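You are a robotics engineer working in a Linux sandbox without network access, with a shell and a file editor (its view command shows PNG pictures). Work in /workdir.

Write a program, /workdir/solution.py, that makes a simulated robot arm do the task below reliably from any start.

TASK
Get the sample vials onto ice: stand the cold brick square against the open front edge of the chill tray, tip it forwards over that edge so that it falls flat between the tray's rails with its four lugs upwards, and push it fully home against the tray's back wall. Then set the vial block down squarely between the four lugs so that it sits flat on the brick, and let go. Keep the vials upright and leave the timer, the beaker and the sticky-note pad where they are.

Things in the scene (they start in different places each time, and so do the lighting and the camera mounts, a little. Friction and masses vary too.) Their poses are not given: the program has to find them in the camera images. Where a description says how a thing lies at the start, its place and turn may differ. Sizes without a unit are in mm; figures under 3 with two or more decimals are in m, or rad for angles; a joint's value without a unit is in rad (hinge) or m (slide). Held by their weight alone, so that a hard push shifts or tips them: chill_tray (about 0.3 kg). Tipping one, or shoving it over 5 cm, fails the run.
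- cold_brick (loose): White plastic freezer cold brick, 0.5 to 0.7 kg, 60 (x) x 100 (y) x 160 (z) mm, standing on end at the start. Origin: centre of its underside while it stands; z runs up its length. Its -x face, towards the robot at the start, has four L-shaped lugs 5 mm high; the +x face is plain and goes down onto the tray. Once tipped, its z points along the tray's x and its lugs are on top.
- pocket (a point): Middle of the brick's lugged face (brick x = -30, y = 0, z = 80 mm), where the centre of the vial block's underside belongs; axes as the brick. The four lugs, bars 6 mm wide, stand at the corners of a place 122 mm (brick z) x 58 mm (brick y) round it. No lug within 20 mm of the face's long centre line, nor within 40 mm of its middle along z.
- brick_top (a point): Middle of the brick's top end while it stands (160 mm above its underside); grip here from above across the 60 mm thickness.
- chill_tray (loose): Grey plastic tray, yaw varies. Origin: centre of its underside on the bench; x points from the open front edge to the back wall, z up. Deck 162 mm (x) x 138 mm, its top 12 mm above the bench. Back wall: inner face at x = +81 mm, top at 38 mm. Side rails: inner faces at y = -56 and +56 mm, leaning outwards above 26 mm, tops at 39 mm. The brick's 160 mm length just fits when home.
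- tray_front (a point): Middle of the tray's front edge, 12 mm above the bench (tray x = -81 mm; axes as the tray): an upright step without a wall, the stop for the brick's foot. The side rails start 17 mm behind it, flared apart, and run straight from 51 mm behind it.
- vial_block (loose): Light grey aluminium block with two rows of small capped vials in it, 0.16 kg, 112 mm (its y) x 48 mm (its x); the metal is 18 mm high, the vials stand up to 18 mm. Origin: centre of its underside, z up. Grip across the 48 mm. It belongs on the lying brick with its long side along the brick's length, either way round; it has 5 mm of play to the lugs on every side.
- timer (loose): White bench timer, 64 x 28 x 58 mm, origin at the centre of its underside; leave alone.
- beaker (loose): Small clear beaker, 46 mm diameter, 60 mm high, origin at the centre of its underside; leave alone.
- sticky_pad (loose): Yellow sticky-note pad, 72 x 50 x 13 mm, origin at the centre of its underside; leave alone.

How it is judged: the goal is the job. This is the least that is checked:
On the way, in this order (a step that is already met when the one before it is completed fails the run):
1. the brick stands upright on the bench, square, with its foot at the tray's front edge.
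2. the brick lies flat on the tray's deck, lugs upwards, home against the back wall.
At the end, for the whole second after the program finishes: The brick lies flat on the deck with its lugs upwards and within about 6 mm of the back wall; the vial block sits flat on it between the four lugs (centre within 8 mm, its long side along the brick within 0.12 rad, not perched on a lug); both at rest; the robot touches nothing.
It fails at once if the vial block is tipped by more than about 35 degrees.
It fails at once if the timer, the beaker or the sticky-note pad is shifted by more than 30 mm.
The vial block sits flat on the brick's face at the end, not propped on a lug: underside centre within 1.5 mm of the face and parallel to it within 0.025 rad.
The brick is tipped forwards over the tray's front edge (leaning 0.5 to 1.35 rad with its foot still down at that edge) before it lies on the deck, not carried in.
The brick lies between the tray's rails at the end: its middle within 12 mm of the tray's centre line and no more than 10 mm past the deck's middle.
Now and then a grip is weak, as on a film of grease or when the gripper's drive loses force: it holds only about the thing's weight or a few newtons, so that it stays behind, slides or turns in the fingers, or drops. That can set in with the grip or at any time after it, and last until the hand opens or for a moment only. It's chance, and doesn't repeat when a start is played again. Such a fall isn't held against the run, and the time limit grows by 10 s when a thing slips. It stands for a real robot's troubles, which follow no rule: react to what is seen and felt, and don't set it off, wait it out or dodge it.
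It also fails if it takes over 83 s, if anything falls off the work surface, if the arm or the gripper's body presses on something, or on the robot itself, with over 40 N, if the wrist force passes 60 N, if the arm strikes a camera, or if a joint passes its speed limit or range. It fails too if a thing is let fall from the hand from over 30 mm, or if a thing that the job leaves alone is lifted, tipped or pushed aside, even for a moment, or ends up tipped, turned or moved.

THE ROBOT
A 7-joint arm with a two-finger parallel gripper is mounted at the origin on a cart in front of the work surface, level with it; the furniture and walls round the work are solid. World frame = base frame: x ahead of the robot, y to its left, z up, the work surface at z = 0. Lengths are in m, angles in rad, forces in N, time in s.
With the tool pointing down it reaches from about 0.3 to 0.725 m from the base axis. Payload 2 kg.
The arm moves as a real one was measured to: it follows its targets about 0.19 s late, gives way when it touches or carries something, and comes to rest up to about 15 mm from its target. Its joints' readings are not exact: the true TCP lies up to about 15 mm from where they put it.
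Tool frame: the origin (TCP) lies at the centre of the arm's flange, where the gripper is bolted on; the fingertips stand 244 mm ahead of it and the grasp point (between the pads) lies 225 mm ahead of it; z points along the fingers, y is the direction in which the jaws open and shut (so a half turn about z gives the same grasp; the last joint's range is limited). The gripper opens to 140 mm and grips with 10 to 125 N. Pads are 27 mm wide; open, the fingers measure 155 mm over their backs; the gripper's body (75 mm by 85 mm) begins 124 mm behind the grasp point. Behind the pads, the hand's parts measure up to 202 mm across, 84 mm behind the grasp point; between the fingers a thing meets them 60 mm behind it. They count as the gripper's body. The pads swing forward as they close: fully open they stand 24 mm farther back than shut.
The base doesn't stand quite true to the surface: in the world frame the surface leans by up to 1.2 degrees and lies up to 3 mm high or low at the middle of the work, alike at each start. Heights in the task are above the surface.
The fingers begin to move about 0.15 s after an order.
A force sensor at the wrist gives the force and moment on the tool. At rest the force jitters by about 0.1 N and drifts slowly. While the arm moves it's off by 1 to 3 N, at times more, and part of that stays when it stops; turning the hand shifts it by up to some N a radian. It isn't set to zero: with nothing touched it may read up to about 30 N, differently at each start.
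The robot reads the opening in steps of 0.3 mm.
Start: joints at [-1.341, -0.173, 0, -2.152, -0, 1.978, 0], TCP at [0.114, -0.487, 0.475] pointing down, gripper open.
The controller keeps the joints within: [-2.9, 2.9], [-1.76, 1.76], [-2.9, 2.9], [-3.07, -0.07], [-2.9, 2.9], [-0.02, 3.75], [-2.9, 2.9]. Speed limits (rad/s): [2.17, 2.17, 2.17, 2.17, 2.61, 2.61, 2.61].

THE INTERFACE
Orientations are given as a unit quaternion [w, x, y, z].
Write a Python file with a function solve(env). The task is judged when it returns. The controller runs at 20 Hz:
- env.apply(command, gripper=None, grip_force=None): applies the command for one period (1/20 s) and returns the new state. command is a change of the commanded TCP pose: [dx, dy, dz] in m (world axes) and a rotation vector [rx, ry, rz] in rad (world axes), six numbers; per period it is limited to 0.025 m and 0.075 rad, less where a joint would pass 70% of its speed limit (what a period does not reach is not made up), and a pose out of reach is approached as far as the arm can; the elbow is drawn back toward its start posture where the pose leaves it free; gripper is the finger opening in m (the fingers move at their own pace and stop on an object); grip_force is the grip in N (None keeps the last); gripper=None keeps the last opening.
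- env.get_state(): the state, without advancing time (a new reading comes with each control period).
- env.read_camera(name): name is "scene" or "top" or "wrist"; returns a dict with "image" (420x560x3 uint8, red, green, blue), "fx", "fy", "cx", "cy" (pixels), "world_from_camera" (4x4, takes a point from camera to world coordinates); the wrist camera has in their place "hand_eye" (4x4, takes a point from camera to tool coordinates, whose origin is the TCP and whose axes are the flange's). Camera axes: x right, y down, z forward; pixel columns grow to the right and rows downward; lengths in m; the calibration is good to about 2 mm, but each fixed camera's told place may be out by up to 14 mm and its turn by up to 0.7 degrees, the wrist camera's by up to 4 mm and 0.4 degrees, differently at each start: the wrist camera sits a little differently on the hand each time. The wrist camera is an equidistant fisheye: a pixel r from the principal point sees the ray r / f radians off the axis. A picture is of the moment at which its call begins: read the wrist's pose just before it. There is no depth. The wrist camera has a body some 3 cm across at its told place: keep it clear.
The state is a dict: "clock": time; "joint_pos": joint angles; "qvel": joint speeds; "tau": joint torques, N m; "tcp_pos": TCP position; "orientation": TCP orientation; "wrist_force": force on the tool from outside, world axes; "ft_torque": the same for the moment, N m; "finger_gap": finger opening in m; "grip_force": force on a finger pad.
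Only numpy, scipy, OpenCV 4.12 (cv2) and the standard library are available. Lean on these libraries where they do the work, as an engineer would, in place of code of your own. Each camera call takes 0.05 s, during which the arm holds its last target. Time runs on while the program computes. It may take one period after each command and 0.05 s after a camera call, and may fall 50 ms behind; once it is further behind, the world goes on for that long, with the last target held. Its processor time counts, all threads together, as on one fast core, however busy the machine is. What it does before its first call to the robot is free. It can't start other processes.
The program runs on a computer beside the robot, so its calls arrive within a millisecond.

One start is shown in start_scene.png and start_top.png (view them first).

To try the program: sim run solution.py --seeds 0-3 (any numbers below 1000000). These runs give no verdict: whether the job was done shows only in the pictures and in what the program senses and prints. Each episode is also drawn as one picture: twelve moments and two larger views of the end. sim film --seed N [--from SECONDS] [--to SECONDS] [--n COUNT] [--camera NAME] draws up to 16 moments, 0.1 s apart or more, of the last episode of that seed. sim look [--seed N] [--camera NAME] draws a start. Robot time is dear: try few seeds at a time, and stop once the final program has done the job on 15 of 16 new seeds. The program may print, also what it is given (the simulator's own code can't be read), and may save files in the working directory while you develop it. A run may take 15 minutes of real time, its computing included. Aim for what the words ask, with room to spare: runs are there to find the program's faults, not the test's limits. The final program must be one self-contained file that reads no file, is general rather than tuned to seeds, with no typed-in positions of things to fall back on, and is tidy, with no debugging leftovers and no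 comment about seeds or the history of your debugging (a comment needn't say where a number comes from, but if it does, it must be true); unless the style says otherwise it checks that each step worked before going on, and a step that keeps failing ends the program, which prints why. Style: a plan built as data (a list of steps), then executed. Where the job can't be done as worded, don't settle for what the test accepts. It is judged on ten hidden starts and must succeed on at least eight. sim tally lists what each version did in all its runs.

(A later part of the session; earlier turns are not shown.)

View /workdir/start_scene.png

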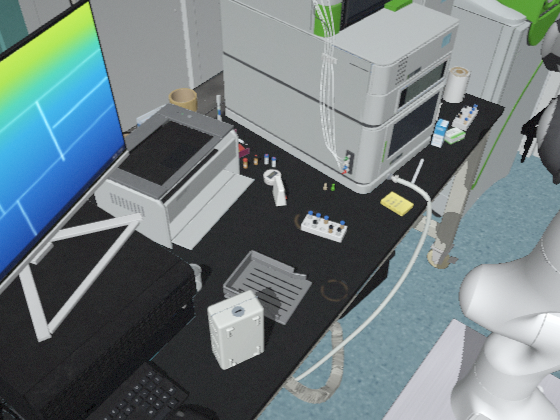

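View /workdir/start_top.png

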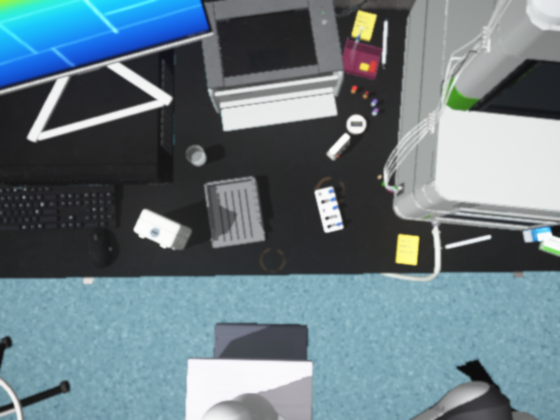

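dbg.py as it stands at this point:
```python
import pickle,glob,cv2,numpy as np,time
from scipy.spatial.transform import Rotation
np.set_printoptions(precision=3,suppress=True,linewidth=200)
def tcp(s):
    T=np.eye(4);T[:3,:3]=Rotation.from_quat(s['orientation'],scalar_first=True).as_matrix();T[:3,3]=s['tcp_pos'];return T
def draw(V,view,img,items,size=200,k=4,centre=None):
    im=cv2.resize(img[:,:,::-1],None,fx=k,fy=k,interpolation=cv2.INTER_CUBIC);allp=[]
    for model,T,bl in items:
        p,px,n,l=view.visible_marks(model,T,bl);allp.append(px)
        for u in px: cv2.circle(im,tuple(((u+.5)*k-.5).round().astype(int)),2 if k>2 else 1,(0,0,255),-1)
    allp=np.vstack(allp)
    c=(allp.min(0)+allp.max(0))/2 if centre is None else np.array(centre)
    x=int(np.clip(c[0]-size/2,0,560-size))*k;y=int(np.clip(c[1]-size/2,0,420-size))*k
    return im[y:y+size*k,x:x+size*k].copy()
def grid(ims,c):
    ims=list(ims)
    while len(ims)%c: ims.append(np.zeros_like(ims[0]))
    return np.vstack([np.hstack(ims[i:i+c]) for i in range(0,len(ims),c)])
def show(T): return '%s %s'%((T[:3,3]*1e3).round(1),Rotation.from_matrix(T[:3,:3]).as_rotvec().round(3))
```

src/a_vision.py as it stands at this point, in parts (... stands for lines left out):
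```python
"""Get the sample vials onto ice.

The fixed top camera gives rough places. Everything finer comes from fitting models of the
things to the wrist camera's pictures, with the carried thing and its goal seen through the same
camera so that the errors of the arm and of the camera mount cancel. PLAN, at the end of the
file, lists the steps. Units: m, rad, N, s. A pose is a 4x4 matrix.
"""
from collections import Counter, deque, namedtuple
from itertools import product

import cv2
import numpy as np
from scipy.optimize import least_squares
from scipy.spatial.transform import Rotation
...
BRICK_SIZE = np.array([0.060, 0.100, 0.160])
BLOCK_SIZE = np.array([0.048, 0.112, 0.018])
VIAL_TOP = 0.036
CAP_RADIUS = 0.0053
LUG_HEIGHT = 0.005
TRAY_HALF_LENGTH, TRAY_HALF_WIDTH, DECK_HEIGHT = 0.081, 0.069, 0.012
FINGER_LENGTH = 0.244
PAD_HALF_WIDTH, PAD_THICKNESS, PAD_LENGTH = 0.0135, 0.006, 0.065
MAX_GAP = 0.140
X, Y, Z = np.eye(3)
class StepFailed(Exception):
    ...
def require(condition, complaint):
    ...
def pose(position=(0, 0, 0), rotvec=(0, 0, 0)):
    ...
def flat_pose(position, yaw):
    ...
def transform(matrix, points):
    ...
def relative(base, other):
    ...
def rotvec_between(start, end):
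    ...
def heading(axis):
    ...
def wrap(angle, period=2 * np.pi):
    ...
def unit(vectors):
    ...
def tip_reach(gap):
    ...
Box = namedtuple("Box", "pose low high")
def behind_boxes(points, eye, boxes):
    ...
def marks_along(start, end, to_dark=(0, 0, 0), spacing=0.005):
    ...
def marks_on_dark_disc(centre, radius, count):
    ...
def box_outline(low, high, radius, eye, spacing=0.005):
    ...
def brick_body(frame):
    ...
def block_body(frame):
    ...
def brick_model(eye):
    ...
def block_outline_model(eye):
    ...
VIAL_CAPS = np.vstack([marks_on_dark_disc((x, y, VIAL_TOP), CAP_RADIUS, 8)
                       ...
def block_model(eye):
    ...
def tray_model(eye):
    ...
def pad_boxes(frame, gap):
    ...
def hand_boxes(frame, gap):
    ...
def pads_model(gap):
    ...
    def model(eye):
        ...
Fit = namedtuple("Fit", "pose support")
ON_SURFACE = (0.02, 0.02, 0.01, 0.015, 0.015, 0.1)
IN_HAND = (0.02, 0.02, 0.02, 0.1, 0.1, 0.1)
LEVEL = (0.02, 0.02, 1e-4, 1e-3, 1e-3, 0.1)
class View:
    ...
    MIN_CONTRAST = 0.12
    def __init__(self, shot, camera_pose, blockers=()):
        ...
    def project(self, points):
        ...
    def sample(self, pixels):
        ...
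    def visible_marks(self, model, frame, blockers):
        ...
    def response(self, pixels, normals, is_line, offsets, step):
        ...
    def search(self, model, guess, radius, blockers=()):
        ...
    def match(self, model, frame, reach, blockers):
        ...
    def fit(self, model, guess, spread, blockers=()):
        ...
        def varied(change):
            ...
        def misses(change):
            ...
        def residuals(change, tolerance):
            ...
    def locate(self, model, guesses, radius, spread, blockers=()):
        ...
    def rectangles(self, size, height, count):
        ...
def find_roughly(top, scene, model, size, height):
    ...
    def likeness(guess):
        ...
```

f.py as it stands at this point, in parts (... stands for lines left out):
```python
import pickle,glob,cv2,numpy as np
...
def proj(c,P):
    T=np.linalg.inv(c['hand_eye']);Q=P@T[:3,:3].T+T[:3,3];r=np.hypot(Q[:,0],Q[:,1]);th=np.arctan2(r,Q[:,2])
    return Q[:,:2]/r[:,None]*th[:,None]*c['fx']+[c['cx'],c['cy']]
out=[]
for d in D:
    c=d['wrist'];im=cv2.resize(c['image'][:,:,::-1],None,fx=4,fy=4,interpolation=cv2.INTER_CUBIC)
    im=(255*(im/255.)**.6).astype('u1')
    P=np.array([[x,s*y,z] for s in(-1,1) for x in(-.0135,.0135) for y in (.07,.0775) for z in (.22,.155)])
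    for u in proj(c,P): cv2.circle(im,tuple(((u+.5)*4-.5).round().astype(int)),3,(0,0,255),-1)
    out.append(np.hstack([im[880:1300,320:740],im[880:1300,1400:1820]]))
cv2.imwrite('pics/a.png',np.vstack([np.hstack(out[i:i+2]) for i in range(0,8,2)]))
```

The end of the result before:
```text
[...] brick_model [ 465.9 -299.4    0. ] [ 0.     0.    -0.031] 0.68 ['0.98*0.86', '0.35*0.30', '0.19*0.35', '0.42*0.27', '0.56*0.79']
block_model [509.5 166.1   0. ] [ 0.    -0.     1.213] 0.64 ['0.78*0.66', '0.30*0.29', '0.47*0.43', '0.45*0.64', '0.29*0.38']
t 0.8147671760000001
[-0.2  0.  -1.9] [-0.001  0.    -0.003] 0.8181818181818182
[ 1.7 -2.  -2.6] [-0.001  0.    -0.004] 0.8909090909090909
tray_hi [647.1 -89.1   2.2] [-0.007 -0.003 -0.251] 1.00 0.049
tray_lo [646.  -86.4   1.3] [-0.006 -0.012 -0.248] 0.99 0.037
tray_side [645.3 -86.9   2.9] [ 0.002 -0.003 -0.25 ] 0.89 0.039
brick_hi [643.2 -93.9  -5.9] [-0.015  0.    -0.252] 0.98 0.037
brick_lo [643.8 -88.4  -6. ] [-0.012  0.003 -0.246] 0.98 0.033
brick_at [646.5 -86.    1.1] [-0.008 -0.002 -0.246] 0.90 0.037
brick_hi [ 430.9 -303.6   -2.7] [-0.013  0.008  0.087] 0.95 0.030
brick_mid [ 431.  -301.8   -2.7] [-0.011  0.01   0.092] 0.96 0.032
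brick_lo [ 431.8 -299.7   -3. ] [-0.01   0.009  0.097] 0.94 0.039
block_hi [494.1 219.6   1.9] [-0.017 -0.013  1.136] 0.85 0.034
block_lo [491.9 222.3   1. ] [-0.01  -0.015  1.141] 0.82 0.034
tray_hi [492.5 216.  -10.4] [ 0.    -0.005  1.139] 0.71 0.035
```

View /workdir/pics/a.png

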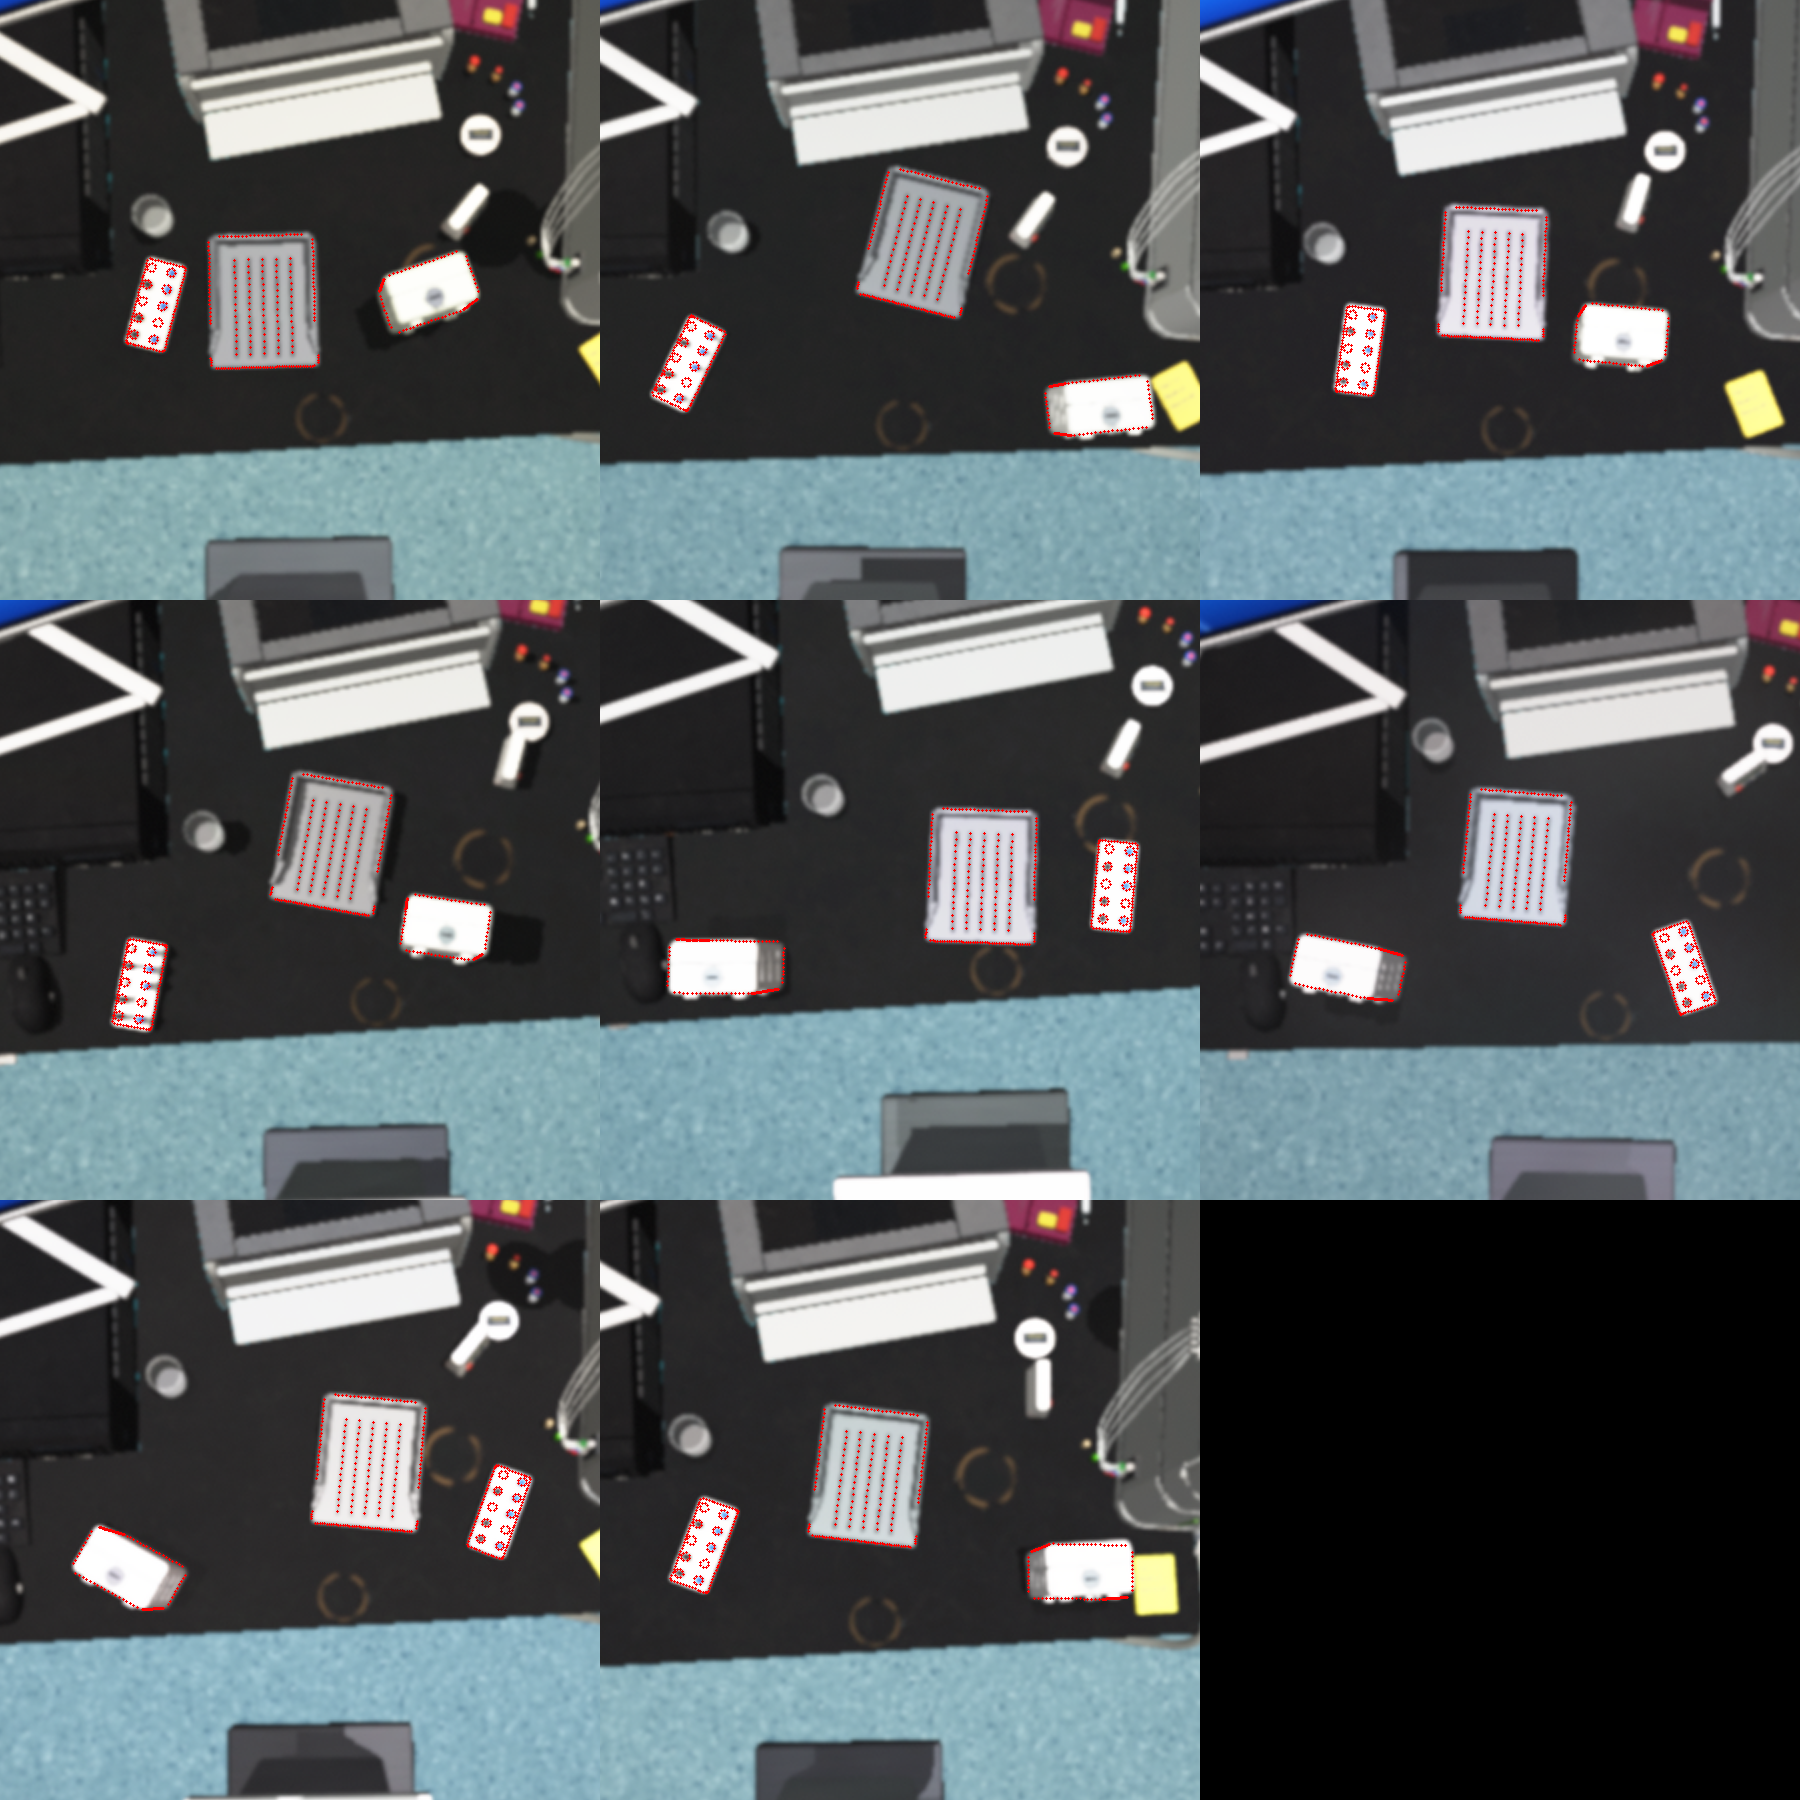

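```bash
cd /workdir; cat > src/b_arm.py <<'E'


# ---------------------------------------------------------------- moving

PERIOD = 0.05
FLANGE_TO_HAND = pose(FINGER_LENGTH * Z)
POINTING_DOWN = pose(rotvec=np.pi * X)


def hand_down(position, yaw):
    return flat_pose(position, yaw) @ POINTING_DOWN


def shifted(frame, offset):
    return pose(offset) @ frame


class Arm:
    """Moves the hand frame, which has the flange's axes and sits at the tips of the shut fingers.

    The arm sags and sticks, so the command is the wanted pose plus a trim that integrates the
    error between the measured pose and the wanted pose of one lag earlier.
    """

    LAG = 4
    TRIM_RATE = 3.0
    TRIM_LIMIT = np.array([0.04, 0.04, 0.05, 0.1, 0.1, 0.1])
    COLLISION_FORCE = 25.0

    def __init__(self, env):
        self.env = env
        self.state = env.get_state()
        self.forces = deque([self.state["wrist_force"]], maxlen=4)
        self.commanded = self.flange
        self.wanted = self.hand
        self.history = deque([self.wanted] * self.LAG, maxlen=self.LAG)
        self.trim = np.zeros(6)
        self.opening, self.grip_force = self.gap, None

    @property
    def flange(self):
        turn = Rotation.from_quat(self.state["orientation"], scalar_first=True)
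        return pose(self.state["tcp_pos"], turn.as_rotvec())

    @property
    def hand(self):
        return self.flange @ FLANGE_TO_HAND

    @property
    def gap(self):
        return self.state["finger_gap"]

    @property
    def force(self):
        return np.mean(self.forces, axis=0)

    def error_to(self, goal):
        hand = self.hand
        return np.r_[goal[:3, 3] - hand[:3, 3], rotvec_between(hand, goal)]

    def read(self):
        """Catch up with the time that went by while the arm held its target."""
        before, self.state = self.state["clock"], self.env.get_state()
        self.history.extend([self.wanted] * round((self.state["clock"] - before) / PERIOD))

    def tick(self, wanted, yielding=None):
        """One control period. Errors along the direction `yielding` are not trimmed away."""
        self.read()
        error = np.clip(self.error_to(self.history[0]), -0.02, 0.02)
        if yielding is not None:
            error[:3] -= yielding * (yielding @ error[:3])
        self.trim = np.clip(self.trim + self.TRIM_RATE * PERIOD * error, -self.TRIM_LIMIT, self.TRIM_LIMIT)
        self.wanted = wanted
        self.history.append(wanted)
        target = pose(wanted[:3, 3] + self.trim[:3], self.trim[3:])
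        target[:3, :3] = target[:3, :3] @ wanted[:3, :3]
        target = target @ np.linalg.inv(FLANGE_TO_HAND)
        shift, turn = target[:3, 3] - self.commanded[:3, 3], rotvec_between(self.commanded, target)
        shift /= max(1, np.linalg.norm(shift) / 0.0245)
        turn /= max(1, np.linalg.norm(turn) / 0.074)
        self.state = self.env.apply(np.r_[shift, turn], self.opening, self.grip_force)
        self.commanded[:3, 3] += shift
        self.commanded[:3, :3] = pose(rotvec=turn)[:3, :3] @ self.commanded[:3, :3]
        self.forces.append(self.state["wrist_force"])

    def hold(self, seconds, yielding=None):
        for _ in range(round(seconds / PERIOD)):
            self.tick(self.wanted, yielding)

    def stay(self):
        """Take the present pose as the wanted one, leaving the command as it is."""
        self.trim[:3] += self.error_to(self.wanted)[:3]
        self.wanted = shifted(self.wanted, -self.error_to(self.wanted)[:3])
        self.history.extend([self.wanted] * self.LAG)

    def move(self, *goals, speed=0.25, alarm=lambda: False):
        """Go through the goals in one smooth run; the hand turns evenly towards the last one.
        Returns False if `alarm` stopped the run."""
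        start, force_before = self.wanted, self.force
        corners = np.array([frame[:3, 3] for frame in (start, *goals)])
        stations = np.r_[0, np.cumsum(np.linalg.norm(np.diff(corners, axis=0), axis=1) + 1e-9)]
        turn = rotvec_between(start, goals[-1])
        seconds = max(stations[-1] / speed, np.linalg.norm(turn) / 0.85, 2.6 * np.sqrt(stations[-1]), 0.2)
        for share in (1 - np.cos(np.linspace(0, np.pi, round(seconds / PERIOD) + 1)[1:])) / 2:
            wanted = pose([np.interp(share * stations[-1], stations, column) for column in corners.T], share * turn)
            wanted[:3, :3] = wanted[:3, :3] @ start[:3, :3]
            self.tick(wanted)
            if np.linalg.norm(self.force - force_before) > self.COLLISION_FORCE:
                self.back_off()
                raise StepFailed("the hand ran into something")
            if alarm():
                return False
        return True

    def back_off(self):
        self.stay()
        self.trim[:3] = 0
        self.hold(0.4)

    def settle(self, tolerance=0.001, turn_tolerance=0.01, seconds=1.2):
        """Wait until the hand is where it is wanted, or the time is up."""
        for _ in range(round(seconds / PERIOD)):
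            self.tick(self.wanted)
            error = self.error_to(self.wanted)
            still = np.allclose(self.history[0], self.wanted)
            if still and np.linalg.norm(error[:3]) < tolerance and abs(error[5]) < turn_tolerance:
                break

    def lower_until(self, force, depth, speed):
        """Go down until the hand is pushed up by `force`; returns whether that happened."""
        free = self.force[2]
        for _ in range(round(depth / speed / PERIOD)):
            self.tick(shifted(self.wanted, -speed * PERIOD * Z), yielding=Z)
            lagging = -self.error_to(self.history[0])[2]
            if self.force[2] - free > force and lagging > 0.003:
                self.stay()
                return True
        self.stay()
        return False

    def set_fingers(self, opening, grip_force=None):
        """Move the fingers and wait until they have stopped."""
        self.opening, self.grip_force = opening, grip_force
        gaps = deque(maxlen=3)
        self.hold(0.2, yielding=Z)
        for _ in range(30):
            self.tick(self.wanted, yielding=Z)
            gaps.append(self.gap)
            if len(gaps) == gaps.maxlen and np.ptp(gaps) < 0.0005:
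                break
E
cat > src/c_job.py <<'E'


# ---------------------------------------------------------------- the job

BRICK_OPENING, BRICK_GRIP, BRICK_GRIP_DEPTH = 0.100, 70.0, 0.040
BLOCK_OPENING, BLOCK_GRIP, BLOCK_TIP_HEIGHT = 0.074, 40.0, 0.005
TIPPING_OPENING, PUSHING_OPENING, CALIBRATION_OPENING = 0.120, 0.060, 0.050
BRICK_CARRY_HEIGHT = 0.014
TRAVEL_HEIGHT = 0.205

# In the tray's frame: the brick standing against the front edge, and lying home.
BRICK_AT_EDGE = pose((-TRAY_HALF_LENGTH - BRICK_SIZE[0] / 2, 0, 0))
BRICK_HOME = pose((TRAY_HALF_LENGTH - BRICK_SIZE[2], 0, DECK_HEIGHT + BRICK_SIZE[0] / 2), np.pi / 2 * Y)
# In the brick's frame: the middle of the lugged face, with x along the brick and z out of the face.
POCKET = pose((-BRICK_SIZE[0] / 2, 0, BRICK_SIZE[2] / 2), -np.pi / 2 * Y)


def fingertips_at(frame, gap):
    """The hand pose that puts the tips of the fingers, `gap` apart, at the frame's origin,
    pointing down its z with the jaws along its y."""
    return frame @ POINTING_DOWN @ pose((FINGER_LENGTH - tip_reach(gap)) * Z)


def offsets(nominal, actual):
    """The shift (3) and turn (3) from one pose to another, in the axes of the first."""
    between = relative(nominal, actual)
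    return np.r_[between[:3, 3], Rotation.from_matrix(between[:3, :3]).as_rotvec()]


class Job:
    """The steps of the task, and the latest poses of the tray, the brick and the block."""

    def __init__(self, env):
        self.env, self.arm = env, Arm(env)
        self.hand_eye = None
        self.tray = self.brick = self.block = None
        self.brick_yaw = None
        self.in_hand = None
        self.weight = 0.0

    # ---- looking

    def look(self):
        self.arm.read()
        flange = self.arm.flange
        return View(self.env.read_camera("wrist"), flange @ self.hand_eye, hand_boxes(flange, self.arm.gap))

    def see(self, view, name, model, guesses, radius, spread=ON_SURFACE, blockers=(), support=0.5):
        fit = view.locate(model, guesses, radius, spread, blockers)
        require(fit.support > support, f"the {name} is not seen where it should be")
        return fit.pose

    def see_tray(self, view, radius):
        self.tray = self.see(view, "tray", tray_model, [self.tray], radius, blockers=[brick_body(self.brick)])

    def see_held(self, view, model, width):
        """The pose of the carried thing, which must still sit in the fingers as it did."""
        require(abs(self.arm.gap - width) < 0.003, "the thing has left the fingers")
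        expected = self.arm.hand @ self.in_hand
        seen = self.see(view, "carried thing", model, [expected], 4, IN_HAND, support=0.4)
        moved = offsets(expected, seen)
        require(np.linalg.norm(moved[:3]) < 0.006 and np.linalg.norm(moved[3:]) < 0.07,
                "the thing has slipped in the fingers")
        self.in_hand = relative(self.arm.hand, seen)
        return seen

    def survey(self):
        """Find the things in the fixed pictures, and the wrist camera's true place from the pads."""
        top, scene = (View(shot, shot["world_from_camera"]) for shot in map(self.env.read_camera, ("top", "scene")))
        self.arm.opening = CALIBRATION_OPENING
        self.arm.hold(PERIOD)
        found = {"tray": find_roughly(top, scene, tray_model, (0.166, 0.136), 0.02),
                 "brick": find_roughly(top, scene, brick_model, BRICK_SIZE[:2], BRICK_SIZE[2]),
                 "vial block": find_roughly(top, scene, block_model, BLOCK_SIZE[:2], BLOCK_SIZE[2])}
        for name, fit in found.items():
            require(fit.support > 0.25, f"the {name} is not found in the fixed cameras' pictures")
        self.tray, self.brick, self.block = (fit.pose for fit in found.values())
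        self.brick_yaw = np.pi / 2 * np.sign(relative(self.tray, self.brick)[1, 3])

        self.arm.set_fingers(CALIBRATION_OPENING)
        shot = self.env.read_camera("wrist")
        pads = View(shot, shot["hand_eye"]).locate(pads_model(self.arm.gap), [np.eye(4)], 10, (0.003,) * 3 + (0.004,) * 3)
        self.hand_eye = relative(pads.pose, shot["hand_eye"]) if pads.support > 0.4 else shot["hand_eye"]

    # ---- carrying

    def holding(self, goal):
        """The hand pose that brings the carried thing to `goal`."""
        return goal @ np.linalg.inv(self.in_hand)

    def grip(self, thing, width, force):
        self.arm.hold(0.1)
        self.unloaded = self.arm.force[2]
        self.arm.set_fingers(0.0, force)
        self.arm.stay()
        require(abs(self.arm.gap - width) < 0.002, f"the fingers closed to {self.arm.gap * 1000:.0f} mm")
        self.in_hand = relative(self.arm.hand, thing)
        self.in_hand[1, 3] = 0.0

    def carry(self, goals, model, width, speed):
        """Move the carried thing through the goals, stopping to look whenever the grip feels wrong."""
        def grip_feels_wrong():
            lighter = self.weight > 0 and self.arm.force[2] - loaded > 0.6 * self.weight
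            weak = self.arm.state["grip_force"] < 0.3 * self.arm.grip_force
            return lighter or weak or abs(self.arm.gap - width) > 0.003

        for goal in goals:
            loaded = self.arm.force[2]
            while not self.arm.move(self.holding(goal), speed=speed, alarm=grip_feels_wrong):
                self.arm.hold(0.2)
                require(self.arm.state["grip_force"] > 0.3 * self.arm.grip_force, "the grip has gone weak")
                self.see_held(self.look(), model, width)
                loaded = self.arm.force[2]

    # ---- the brick

    def brick_grasp(self, depth):
        """Hand pose with the fingertips `depth` below the brick's top and the camera on the tray's side."""
        return fingertips_at(self.brick @ flat_pose((0, 0, BRICK_SIZE[2] - depth), self.brick_yaw), BRICK_SIZE[0])

    def grip_brick(self):
        arm = self.arm
        arm.opening = BRICK_OPENING
        arm.move(self.brick_grasp(-0.045), speed=0.3)
        arm.settle(0.004, 0.03)
        guesses = [self.brick @ flat_pose((0, 0, 0), turn) for turn in (0, -0.12, 0.12)]
        seen = self.see(self.look(), "standing brick", brick_model, guesses, 40)
        if self.in_hand is None:
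            shift = (seen - self.brick)[:3, 3]
            self.tray, self.block = shifted(self.tray, shift), shifted(self.block, shift)
        self.brick = seen
        self.in_hand = np.eye(4)
        for _ in range(2):
            arm.move(self.brick_grasp(BRICK_GRIP_DEPTH))
            arm.settle(0.0015, 0.015)
            self.brick = self.see(self.look(), "standing brick", brick_model, [self.brick], 6)
            if np.linalg.norm(arm.error_to(self.brick_grasp(BRICK_GRIP_DEPTH))[:2]) < 0.002:
                break
        self.grip(self.brick, BRICK_SIZE[0], BRICK_GRIP)

    def lift_brick(self):
        self.arm.move(shifted(self.arm.wanted, BRICK_CARRY_HEIGHT * Z))
        self.arm.settle(0.003, 0.03, seconds=1.5)
        self.weight = self.unloaded - self.arm.force[2]
        require(self.weight > 3.0, "the brick did not come up with the hand")
        self.brick = self.see_held(self.look(), brick_model, BRICK_SIZE[0])

    def brick_before_tray(self, gap, height, sideways=0.0):
        return self.tray @ pose((-gap, sideways, height)) @ BRICK_AT_EDGE

    def carry_brick(self):
        """Bring the brick, just above the bench and round the tray's corner, in front of the tray."""
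        gap = 0.018
        ahead, sideways, _ = offsets(self.tray @ BRICK_AT_EDGE, self.brick)[:3]
        goals = [self.brick_before_tray(gap, BRICK_CARRY_HEIGHT)]
        clear = TRAY_HALF_WIDTH + BRICK_SIZE[1] / 2 + 0.02
        if ahead > -gap and abs(sideways) > TRAY_HALF_WIDTH:
            goals.insert(0, self.brick_before_tray(gap, BRICK_CARRY_HEIGHT, np.sign(sideways) * clear))
        self.carry(goals, brick_model, BRICK_SIZE[0], speed=0.11)

    def stand_brick(self):
        arm = self.arm
        for gap, height, radius in ((0.005, 0.005, 20), (-0.0005, 0.004, 6)):
            arm.settle(0.002, 0.015)
            view = self.look()
            self.brick = self.see_held(view, brick_model, BRICK_SIZE[0])
            self.see_tray(view, radius)
            self.carry([self.brick_before_tray(gap, height)], brick_model, BRICK_SIZE[0], speed=0.05)
        arm.settle(0.001, 0.008)
        require(arm.lower_until(0.6 * self.weight, 0.04, 0.025), "the brick did not meet the bench")
        self.weight = 0.0
        self.brick = arm.hand @ self.in_hand
        arm.set_fingers(TIPPING_OPENING)
        view = self.look()
        self.brick = self.see(view, "standing brick", brick_model, [self.brick], 8)
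        self.see_tray(view, 6)
        off = offsets(self.tray @ BRICK_AT_EDGE, self.brick)
        require(abs(off[0]) < 0.004 and abs(off[1]) < 0.004 and abs(off[5]) < 0.035,
                "the brick does not stand square at the tray's edge")

    def let_go_of_brick(self):
        """Recovery: leave the brick standing where it is and rise clear of it."""
        arm = self.arm
        arm.hold(0.2)
        if self.unloaded - arm.force[2] > 2.0 and arm.opening == 0.0:
            arm.lower_until(0.7 * (self.unloaded - arm.force[2]), 0.05, 0.03)
        self.weight = 0.0
        held = arm.opening == 0.0
        arm.set_fingers(TIPPING_OPENING)
        if held:
            yaw = heading(arm.hand[:3, 0]) - self.brick_yaw
            self.brick = flat_pose((*arm.hand[:2, 3], self.tray[2, 3]), yaw)
        self.rise(TRAVEL_HEIGHT)

    def rise(self, height):
        wanted = self.arm.wanted
        self.arm.move(shifted(wanted, max(self.tray[2, 3] + height - wanted[2, 3], 0) * Z))

    def tip_brick(self):
        """Push high on the lugged face with the inside of one open finger, along the arc of that
        spot about the foot's front edge, until the brick is past its balance and falls."""
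        thickness, _, length = BRICK_SIZE
        spot = np.array([-thickness, 0, length - 0.014])
        foot_edge = self.brick @ pose(thickness / 2 * X)

        def pushing(lean, clearance=0.0):
            place = transform(pose(rotvec=lean * Y), spot) + (TIPPING_OPENING / 2 - clearance) * X
            return fingertips_at(foot_edge @ flat_pose(place, self.brick_yaw), TIPPING_OPENING)

        self.arm.move(pushing(0, clearance=0.006))
        self.arm.move(*map(pushing, np.linspace(0, 0.6, 7)), speed=0.05)
        self.arm.hold(0.6)
        self.brick = self.tray @ pose(-0.015 * X) @ BRICK_HOME
        self.inspect_tray(0.13, 30)
        off = self.brick_from_home()
        require(abs(off[2]) < 0.012 and np.abs(off[3:5]).max() < 0.15, "the brick does not lie in the tray")

    def inspect_tray(self, height, radius):
        """Look down on the tray and the brick that lies in it, with the jaws across the tray."""
        self.arm.opening = MAX_GAP
        self.arm.move(fingertips_at(self.tray @ pose((0.01, 0, height)), MAX_GAP))
        self.arm.settle(0.004, 0.03)
        view = self.look()
        self.brick = self.see(view, "lying brick", brick_model, [self.brick], radius, support=0.4)
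        self.see_tray(view, radius)

    def brick_from_home(self):
        return offsets(self.tray @ BRICK_HOME @ POCKET, self.brick @ POCKET)

    def push_brick_home(self):
        """Push the brick's foot with the sides of both fingers, a little farther than it can go."""
        arm = self.arm
        short = -self.brick_from_home()[0]

        def pushing(travel, height):
            foot = BRICK_HOME[0, 3] - short - PAD_HALF_WIDTH
            return fingertips_at(self.tray @ pose((foot + travel, 0, height)), PUSHING_OPENING)

        arm.opening = PUSHING_OPENING
        arm.move(pushing(-0.015, 0.10), pushing(-0.015, 0.028))
        arm.settle(0.003, 0.02)
        free = arm.force
        arm.move(pushing(short + 0.003, 0.028), speed=0.035, alarm=lambda: np.linalg.norm(arm.force - free) > 12)
        arm.hold(0.5)
        arm.stay()
        arm.move(pushing(short - 0.015, 0.035), pushing(short - 0.015, 0.10))
        self.brick = shifted(self.brick, short * self.tray[:3, 0])
        self.inspect_tray(0.13, 14)
        off = self.brick_from_home()
        require(off[0] > -0.003, f"the brick is {-off[0] * 1000:.0f} mm short of the back wall")
        require(abs(off[1]) < 0.009 and abs(off[2]) < 0.006, "the brick does not lie flat between the rails")

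    # ---- the vial block

    def block_grasp(self, height):
        """Hand pose across the block's middle, with the camera on the robot's side."""
        turn = np.pi / 2 * np.sign(self.block[:3, 1] @ self.tray[:3, 0])
        return fingertips_at(self.block @ flat_pose(height * Z, turn), BLOCK_SIZE[0])

    def grip_block(self):
        arm = self.arm
        arm.opening = BLOCK_OPENING
        above = self.block_grasp(0.06)
        if np.linalg.norm(arm.error_to(above)[:2]) > 0.03:
            arm.move(shifted(above, (arm.wanted - above)[2, 3] * Z), above)
        else:
            arm.move(above)
        arm.settle(0.004, 0.03)
        guesses = [self.block @ flat_pose((0, 0, 0), turn) for turn in (0, -0.08, 0.08)]
        self.block = self.see(self.look(), "vial block", block_model, guesses, 36)
        for _ in range(2):
            arm.move(self.block_grasp(BLOCK_TIP_HEIGHT))
            arm.settle(0.0015, 0.015)
            self.block = self.see(self.look(), "vial block", block_model, [self.block], 6)
            if np.linalg.norm(arm.error_to(self.block_grasp(BLOCK_TIP_HEIGHT))[:3]) < 0.002:
                break
        self.grip(self.block, BLOCK_SIZE[0], BLOCK_GRIP)

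    def block_over_pocket(self, height):
        pocket = self.brick @ POCKET
        turn = -np.pi / 2 * np.sign(self.block[:3, 1] @ pocket[:3, 0])
        return pocket @ flat_pose(height * Z, turn)

    def carry_block(self):
        arm, width = self.arm, BLOCK_SIZE[0]
        over = self.block_over_pocket(LUG_HEIGHT + 0.015)
        self.carry([shifted(self.block, 0.012 * Z)], block_model, width, speed=0.1)
        arm.settle(0.004, 0.03)
        self.see_held(self.look(), block_model, width)
        self.carry([shifted(self.block, (over - self.block)[2, 3] * Z), over], block_model, width, speed=0.15)

    def seat_block(self):
        arm, width = self.arm, BLOCK_SIZE[0]
        arm.settle(0.002, 0.015)
        view = self.look()
        self.block = self.see_held(view, block_model, width)
        self.brick = self.see(view, "lying brick", brick_model, [self.brick], 8, blockers=[block_body(self.block)], support=0.3)
        self.carry([self.block_over_pocket(LUG_HEIGHT + 0.003)], block_model, width, speed=0.05)
        arm.settle(0.001, 0.01)
        require(arm.lower_until(2.5, 0.035, 0.02), "the vial block did not meet the brick")
        self.block = arm.hand @ self.in_hand
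        arm.set_fingers(BLOCK_OPENING)
        self.rise(0.13)

    def check_result(self):
        self.arm.settle(0.004, 0.03)
        view = self.look()
        self.block = self.see(view, "vial block", block_model, [self.block], 8, support=0.25)
        self.brick = self.see(view, "lying brick", brick_model, [self.brick], 6, blockers=[block_body(self.block)], support=0.3)
        off = offsets(self.block_over_pocket(0), self.block)
        print('final', off.round(4))

    def let_go_of_block(self):
        self.arm.set_fingers(BLOCK_OPENING)
        self.rise(0.13)


# A step that fails is followed by its recovery, and the plan goes on from the step `resume`.
Step = namedtuple("Step", "name action recovery resume")

PLAN = [
    Step("survey", Job.survey, None, "survey"),
    Step("grip the brick", Job.grip_brick, Job.let_go_of_brick, "grip the brick"),
    Step("lift the brick", Job.lift_brick, Job.let_go_of_brick, "grip the brick"),
    Step("carry the brick", Job.carry_brick, Job.let_go_of_brick, "grip the brick"),
    Step("stand the brick at the edge", Job.stand_brick, Job.let_go_of_brick, "grip the brick"),
    Step("tip the brick", Job.tip_brick, None, None),
    Step("push the brick home", Job.push_brick_home, None, "push the brick home"),
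    Step("grip the block", Job.grip_block, Job.let_go_of_block, "grip the block"),
    Step("carry the block", Job.carry_block, Job.let_go_of_block, "grip the block"),
    Step("seat the block", Job.seat_block, Job.let_go_of_block, "grip the block"),
    Step("check the result", Job.check_result, None, "grip the block"),
]
MAX_FAILURES = 3


def solve(env):
    job, failures, index = Job(env), Counter(), 0
    names = [step.name for step in PLAN]
    while index < len(PLAN):
        step = PLAN[index]
        try:
            step.action(job)
            index += 1
        except StepFailed as complaint:
            failures[step.name] += 1
            print(f"{job.arm.state['clock']:.1f} s: '{step.name}' failed: {complaint}")
            if step.recovery:
                step.recovery(job)
            if step.resume is None or failures[step.name] >= MAX_FAILURES:
                print(f"Giving up at '{step.name}'.")
                return
            index = names.index(step.resume)
    print(f"Done after {job.arm.state['clock']:.1f} s.")
E
cat > src/z_dev.py <<'E'


# ---- development recording (not part of solution.py)
import pickle as _pk, time as _tm
np.set_printoptions(precision=1,suppress=True,linewidth=200)
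_R={'ticks':[],'looks':[],'ev':[]}
def _show(T): return '%s %s'%(T[:3,3]*1e3,Rotation.from_matrix(T[:3,:3]).as_rotvec()*1e3)
_solve=solve
def solve(env):
    def ev(job,txt): _R['ev'].append('%5.1f %s'%(job.arm.state['clock'],txt))
    t0=Arm.tick
    def tick(self,w,yielding=None):
        t0(self,w,yielding);_R['ticks'].append((self.state,w,self.trim.copy()))
    Arm.tick=tick
    v0=View.__init__
    def vi(self,shot,cp,bl=()):
        v0(self,shot,cp,bl);self.rec={'shot':shot,'pose':cp,'bl':list(bl),'fits':[],'t':env.get_state()['clock']};_R['looks'].append(self.rec)
    View.__init__=vi
    l0=View.locate
    def loc(self,model,guesses,radius,spread,blockers=()):
        f=l0(self,model,guesses,radius,spread,blockers)
        self.rec['fits'].append((model.__name__,f.pose,[tuple(b) for b in blockers],guesses,radius,spread))
        _R['ev'].append('%5.1f    %-12s %s sup %.2f  d=%s'%(self.rec['t'],model.__name__,_show(f.pose),f.support,(f.pose-guesses[0])[:3,3]*1e3));return f
    View.locate=loc
    def wrapstep(s):
        def act(job):
            ev(job,s.name)
            try: s.action(job)
            except StepFailed as e: ev(job,'FAILED %s'%e);raise
            finally:
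                if s.name.startswith('stand'): ev(job,'  edge off %s'%(offsets(job.tray@BRICK_AT_EDGE,job.brick)*1e3))
                if s.name[:4] in('tip ','push'): ev(job,'  home off %s'%(job.brick_from_home()*1e3))
                if s.name[:4] in('seat','chec'): ev(job,'  pocket off %s'%(offsets(job.block_over_pocket(0),job.block)*1e3))
                if s.name.startswith('grip') and job.in_hand is not None: ev(job,'  gap %.1f inhand %s'%(job.arm.gap*1e3,job.in_hand[:3,3]*1e3))
        return s._replace(action=act)
    PLAN[:]=map(wrapstep,PLAN)
    key='%.3f'%env.get_state()['wrist_force'][0]
    try: _solve(env)
    finally:
        for l in _R['looks']: l['bl']=[tuple(b) for b in l['bl']]
        fn='data/run_%d.pkl'%(_tm.time_ns()//10**6%10**9);_pk.dump(_R,open(fn,'wb'));print(fn)
        open(fn[:-3]+'txt','w').write('\n'.join(_R['ev'])+'\n')
        for e in _R['ev']:
            if ' off ' in e or 'FAILED' in e: print(e)
E
cat > build.sh <<'E'
cat src/a_vision.py src/b_arm.py src/c_job.py > solution.py; cat solution.py src/z_dev.py > dev.py
E
cat > looks.py <<'E'
from dbg import *
import sys,solution as V
R=pickle.load(open(sys.argv[1],'rb'));out=[]
t0,t1=(float(sys.argv[2]),float(sys.argv[3])) if len(sys.argv)>2 else (0,999)
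for l in R['looks']:
    if not l['fits'] or not t0<=l['t']<=t1: continue
    v=V.View(l['shot'],l['pose'],[V.Box(*b) for b in l['bl']])
    it=[(getattr(V,f[0]) if f[0]!='model' else V.pads_model(.05),f[1],[V.Box(*b) for b in f[2]]) for f in l['fits']]
    im=draw(V,v,l['shot']['image'],it,size=300,k=2 if len(sys.argv)<=2 else 3);cv2.putText(im,'%.1f'%l['t'],(5,20),0,.7,(0,255,0),2);out.append(im)
cv2.imwrite('pics/a.png',grid(out,4 if len(sys.argv)<=2 else 2))
E
sh build.sh; sim run dev.py --seeds 0; f=$(ls -t data/run*.pkl|head -1); cat ${f%pkl}txt; python3 looks.py $f
```

View /workdir/pics/a.png

```text
seed 0: ran (53.27 s, 0.27 s of it while the program computed)
  peaks (forces smoothed over 0.04 s; joint_speed as a share of its limit): {'wrist_N': 21.31, 'joint_speed': 0.56}
  printed:
    35.6 s: 'grip the block' failed: the fingers closed to 46 mm
    final [-0.  0. -0.  0.  0.  0.]
    Done after 51.9 s.
    data/run_215641409.pkl
     16.0   edge off [-2.8 -2.1 -1.5  2.2  6.7 -2. ]
     22.0   home off [-29.1  -1.4   3.6   2.5  -3.7   1.9]
     28.9   home off [ 0.1 -1.8 -1.6  1.1 -0.9  2.8]
     35.6 FAILED the fingers closed to 46 mm
     50.7   pocket off [-0.3  1.8 -1.  12.   2.2 -0.1]
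     51.9   pocket off [-0.2  2.1 -0.4 13.5  2.   4.6]
seed 0 drawn, picture: /workdir/pics/film_10_0.png
1 run
  0.0 survey
  0.8    model        [ 0.9 -2.2 -4.3] [-1.1  0.   0.5] sup 0.93  d=[ 0.9 -2.2 -4.3]
  0.8 grip the brick
  3.7    brick_model  [ 431.1 -303.1   -4. ] [-13.3   6.5  93.5] sup 0.96  d=[ -4.6 -17.8  -4. ]
  5.7    brick_model  [ 431.9 -300.5   -4.2] [-13.4   7.5  95.6] sup 0.95  d=[ 0.8  2.6 -0.1]
  6.2    brick_model  [ 432.3 -300.5   -4.1] [-13.7   4.5  96. ] sup 0.95  d=[0.5 0.  0.1]
  6.8   gap 58.5 inhand [  0.3   0.  116.8]
  6.8 lift the brick
  8.6    brick_model  [ 429.  -298.9   11.6] [-15.5   7.9  97.1] sup 0.93  d=[-0.2  0.6 -0.3]
  8.6 carry the brick
 10.9 stand the brick at the edge
 12.2    brick_model  [519.8 -59.9   7.8] [   4.9   -4.6 -263.8] sup 0.90  d=[ 0.2 -0.2 -0.1]
 12.2    tray_model   [645.6 -86.1  -0.4] [ -11.6   -1.8 -241.3] sup 0.88  d=[5.2 8.1 3.7]
 13.2    brick_model  [534.6 -58.6   3.4] [  -9.6   -4.6 -226. ] sup 0.84  d=[-0.2  0.  -0.2]
 13.2    tray_model   [645.8 -86.   -0.3] [ -13.4   -4.3 -240.8] sup 0.85  d=[0.2 0.1 0. ]
 16.0    brick_model  [536.5 -61.   -3.3] [  -7.7   -3.8 -244.3] sup 0.76  d=[-0.   0.8 -0.3]
 16.0    tray_model   [647.5 -86.2  -0.6] [ -10.7  -10.1 -242.3] sup 0.85  d=[ 1.7 -0.2 -0.2]
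 16.0   edge off [-2.8 -2.1 -1.5  2.2  6.7 -2. ]
 16.0 tip the brick
 22.0    brick_model  [547.9 -62.4  41.5] [ 183.1 1543.3 -203.3] sup 0.69  d=[-8.   0.8  1.2]
 22.0    tray_model   [653.5 -88.3  -2. ] [ -14.9  -14.9 -248.7] sup 0.99  d=[ 6.  -2.  -1.4]
 22.0   home off [-29.1  -1.4   3.6   2.5  -3.7   1.9]
 22.0 push the brick home
 28.9    brick_model  [583.3 -72.   36.6] [ 182.7 1543.1 -204.3] sup 0.97  d=[ 7.2 -2.4 -5.5]
 28.9    tray_model   [660.8 -90.2  -2.2] [ -14.8  -18.  -250. ] sup 0.94  d=[ 7.4 -1.9 -0.2]
 28.9   home off [ 0.1 -1.8 -1.6  1.1 -0.9  2.8]
 28.9 grip the block
 31.8    block_model  [491.9 221.9  -0.8] [ -11.5  -10.2 1143.9] sup 0.80  d=[ 4.1 12.9  3.2]
 33.7    block_model  [491.1 223.2  -1.3] [ -12.7  -16.8 1145.5] sup 0.71  d=[-0.8  1.3 -0.5]
 35.1    block_model  [491.2 223.3  -1.1] [ -15.6  -20.6 1145.3] sup 0.68  d=[0.1 0.1 0.2]
 35.6 FAILED the fingers closed to 46 mm
 35.6   gap 45.8 inhand [ -0.2   0.1 117.5]
 36.9 grip the block
 38.8    block_model  [490.4 221.   -0.6] [ -18.4  -21.  1140.3] sup 0.78  d=[-0.8 -2.3  0.5]
 40.7    block_model  [489.1 222.2  -1.3] [ -14.9  -21.  1140.1] sup 0.71  d=[-1.2  1.2 -0.7]
 42.1    block_model  [489.1 222.2  -1.3] [ -15.5  -21.2 1140.8] sup 0.71  d=[-0. -0.  0.]
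 42.6   gap 46.1 inhand [-0.   0.   3.2]
 42.6 carry the block
 43.3    block_model  [487.  221.7   8. ] [ -15.1  -19.8 1138.6] sup 0.63  d=[-0.6  0.1  0.4]
 46.4 seat the block
 47.6    block_model  [662.6 -89.4  85.7] [ -41.6  -18.2 1327.3] sup 0.46  d=[ 1.2 -0.7 -3.1]
 47.6    brick_model  [583.  -71.5  36.6] [ 182.3 1543.2 -204.6] sup 0.92  d=[-0.3  0.5  0. ]
 50.7   pocket off [-0.3  1.8 -1.  12.   2.2 -0.1]
 50.7 check the result
 51.9    block_model  [658.2 -91.4  67.7] [ -18.6    5.  1326.8] sup 0.35  d=[-0.  -1.   0.6]
 51.9    brick_model  [583.3 -72.6  36.2] [ 182.5 1539.3 -206.3] sup 0.97  d=[ 0.4 -1.2 -0.4]
 51.9   pocket off [-0.2  2.1 -0.4 13.5  2.   4.6]
```

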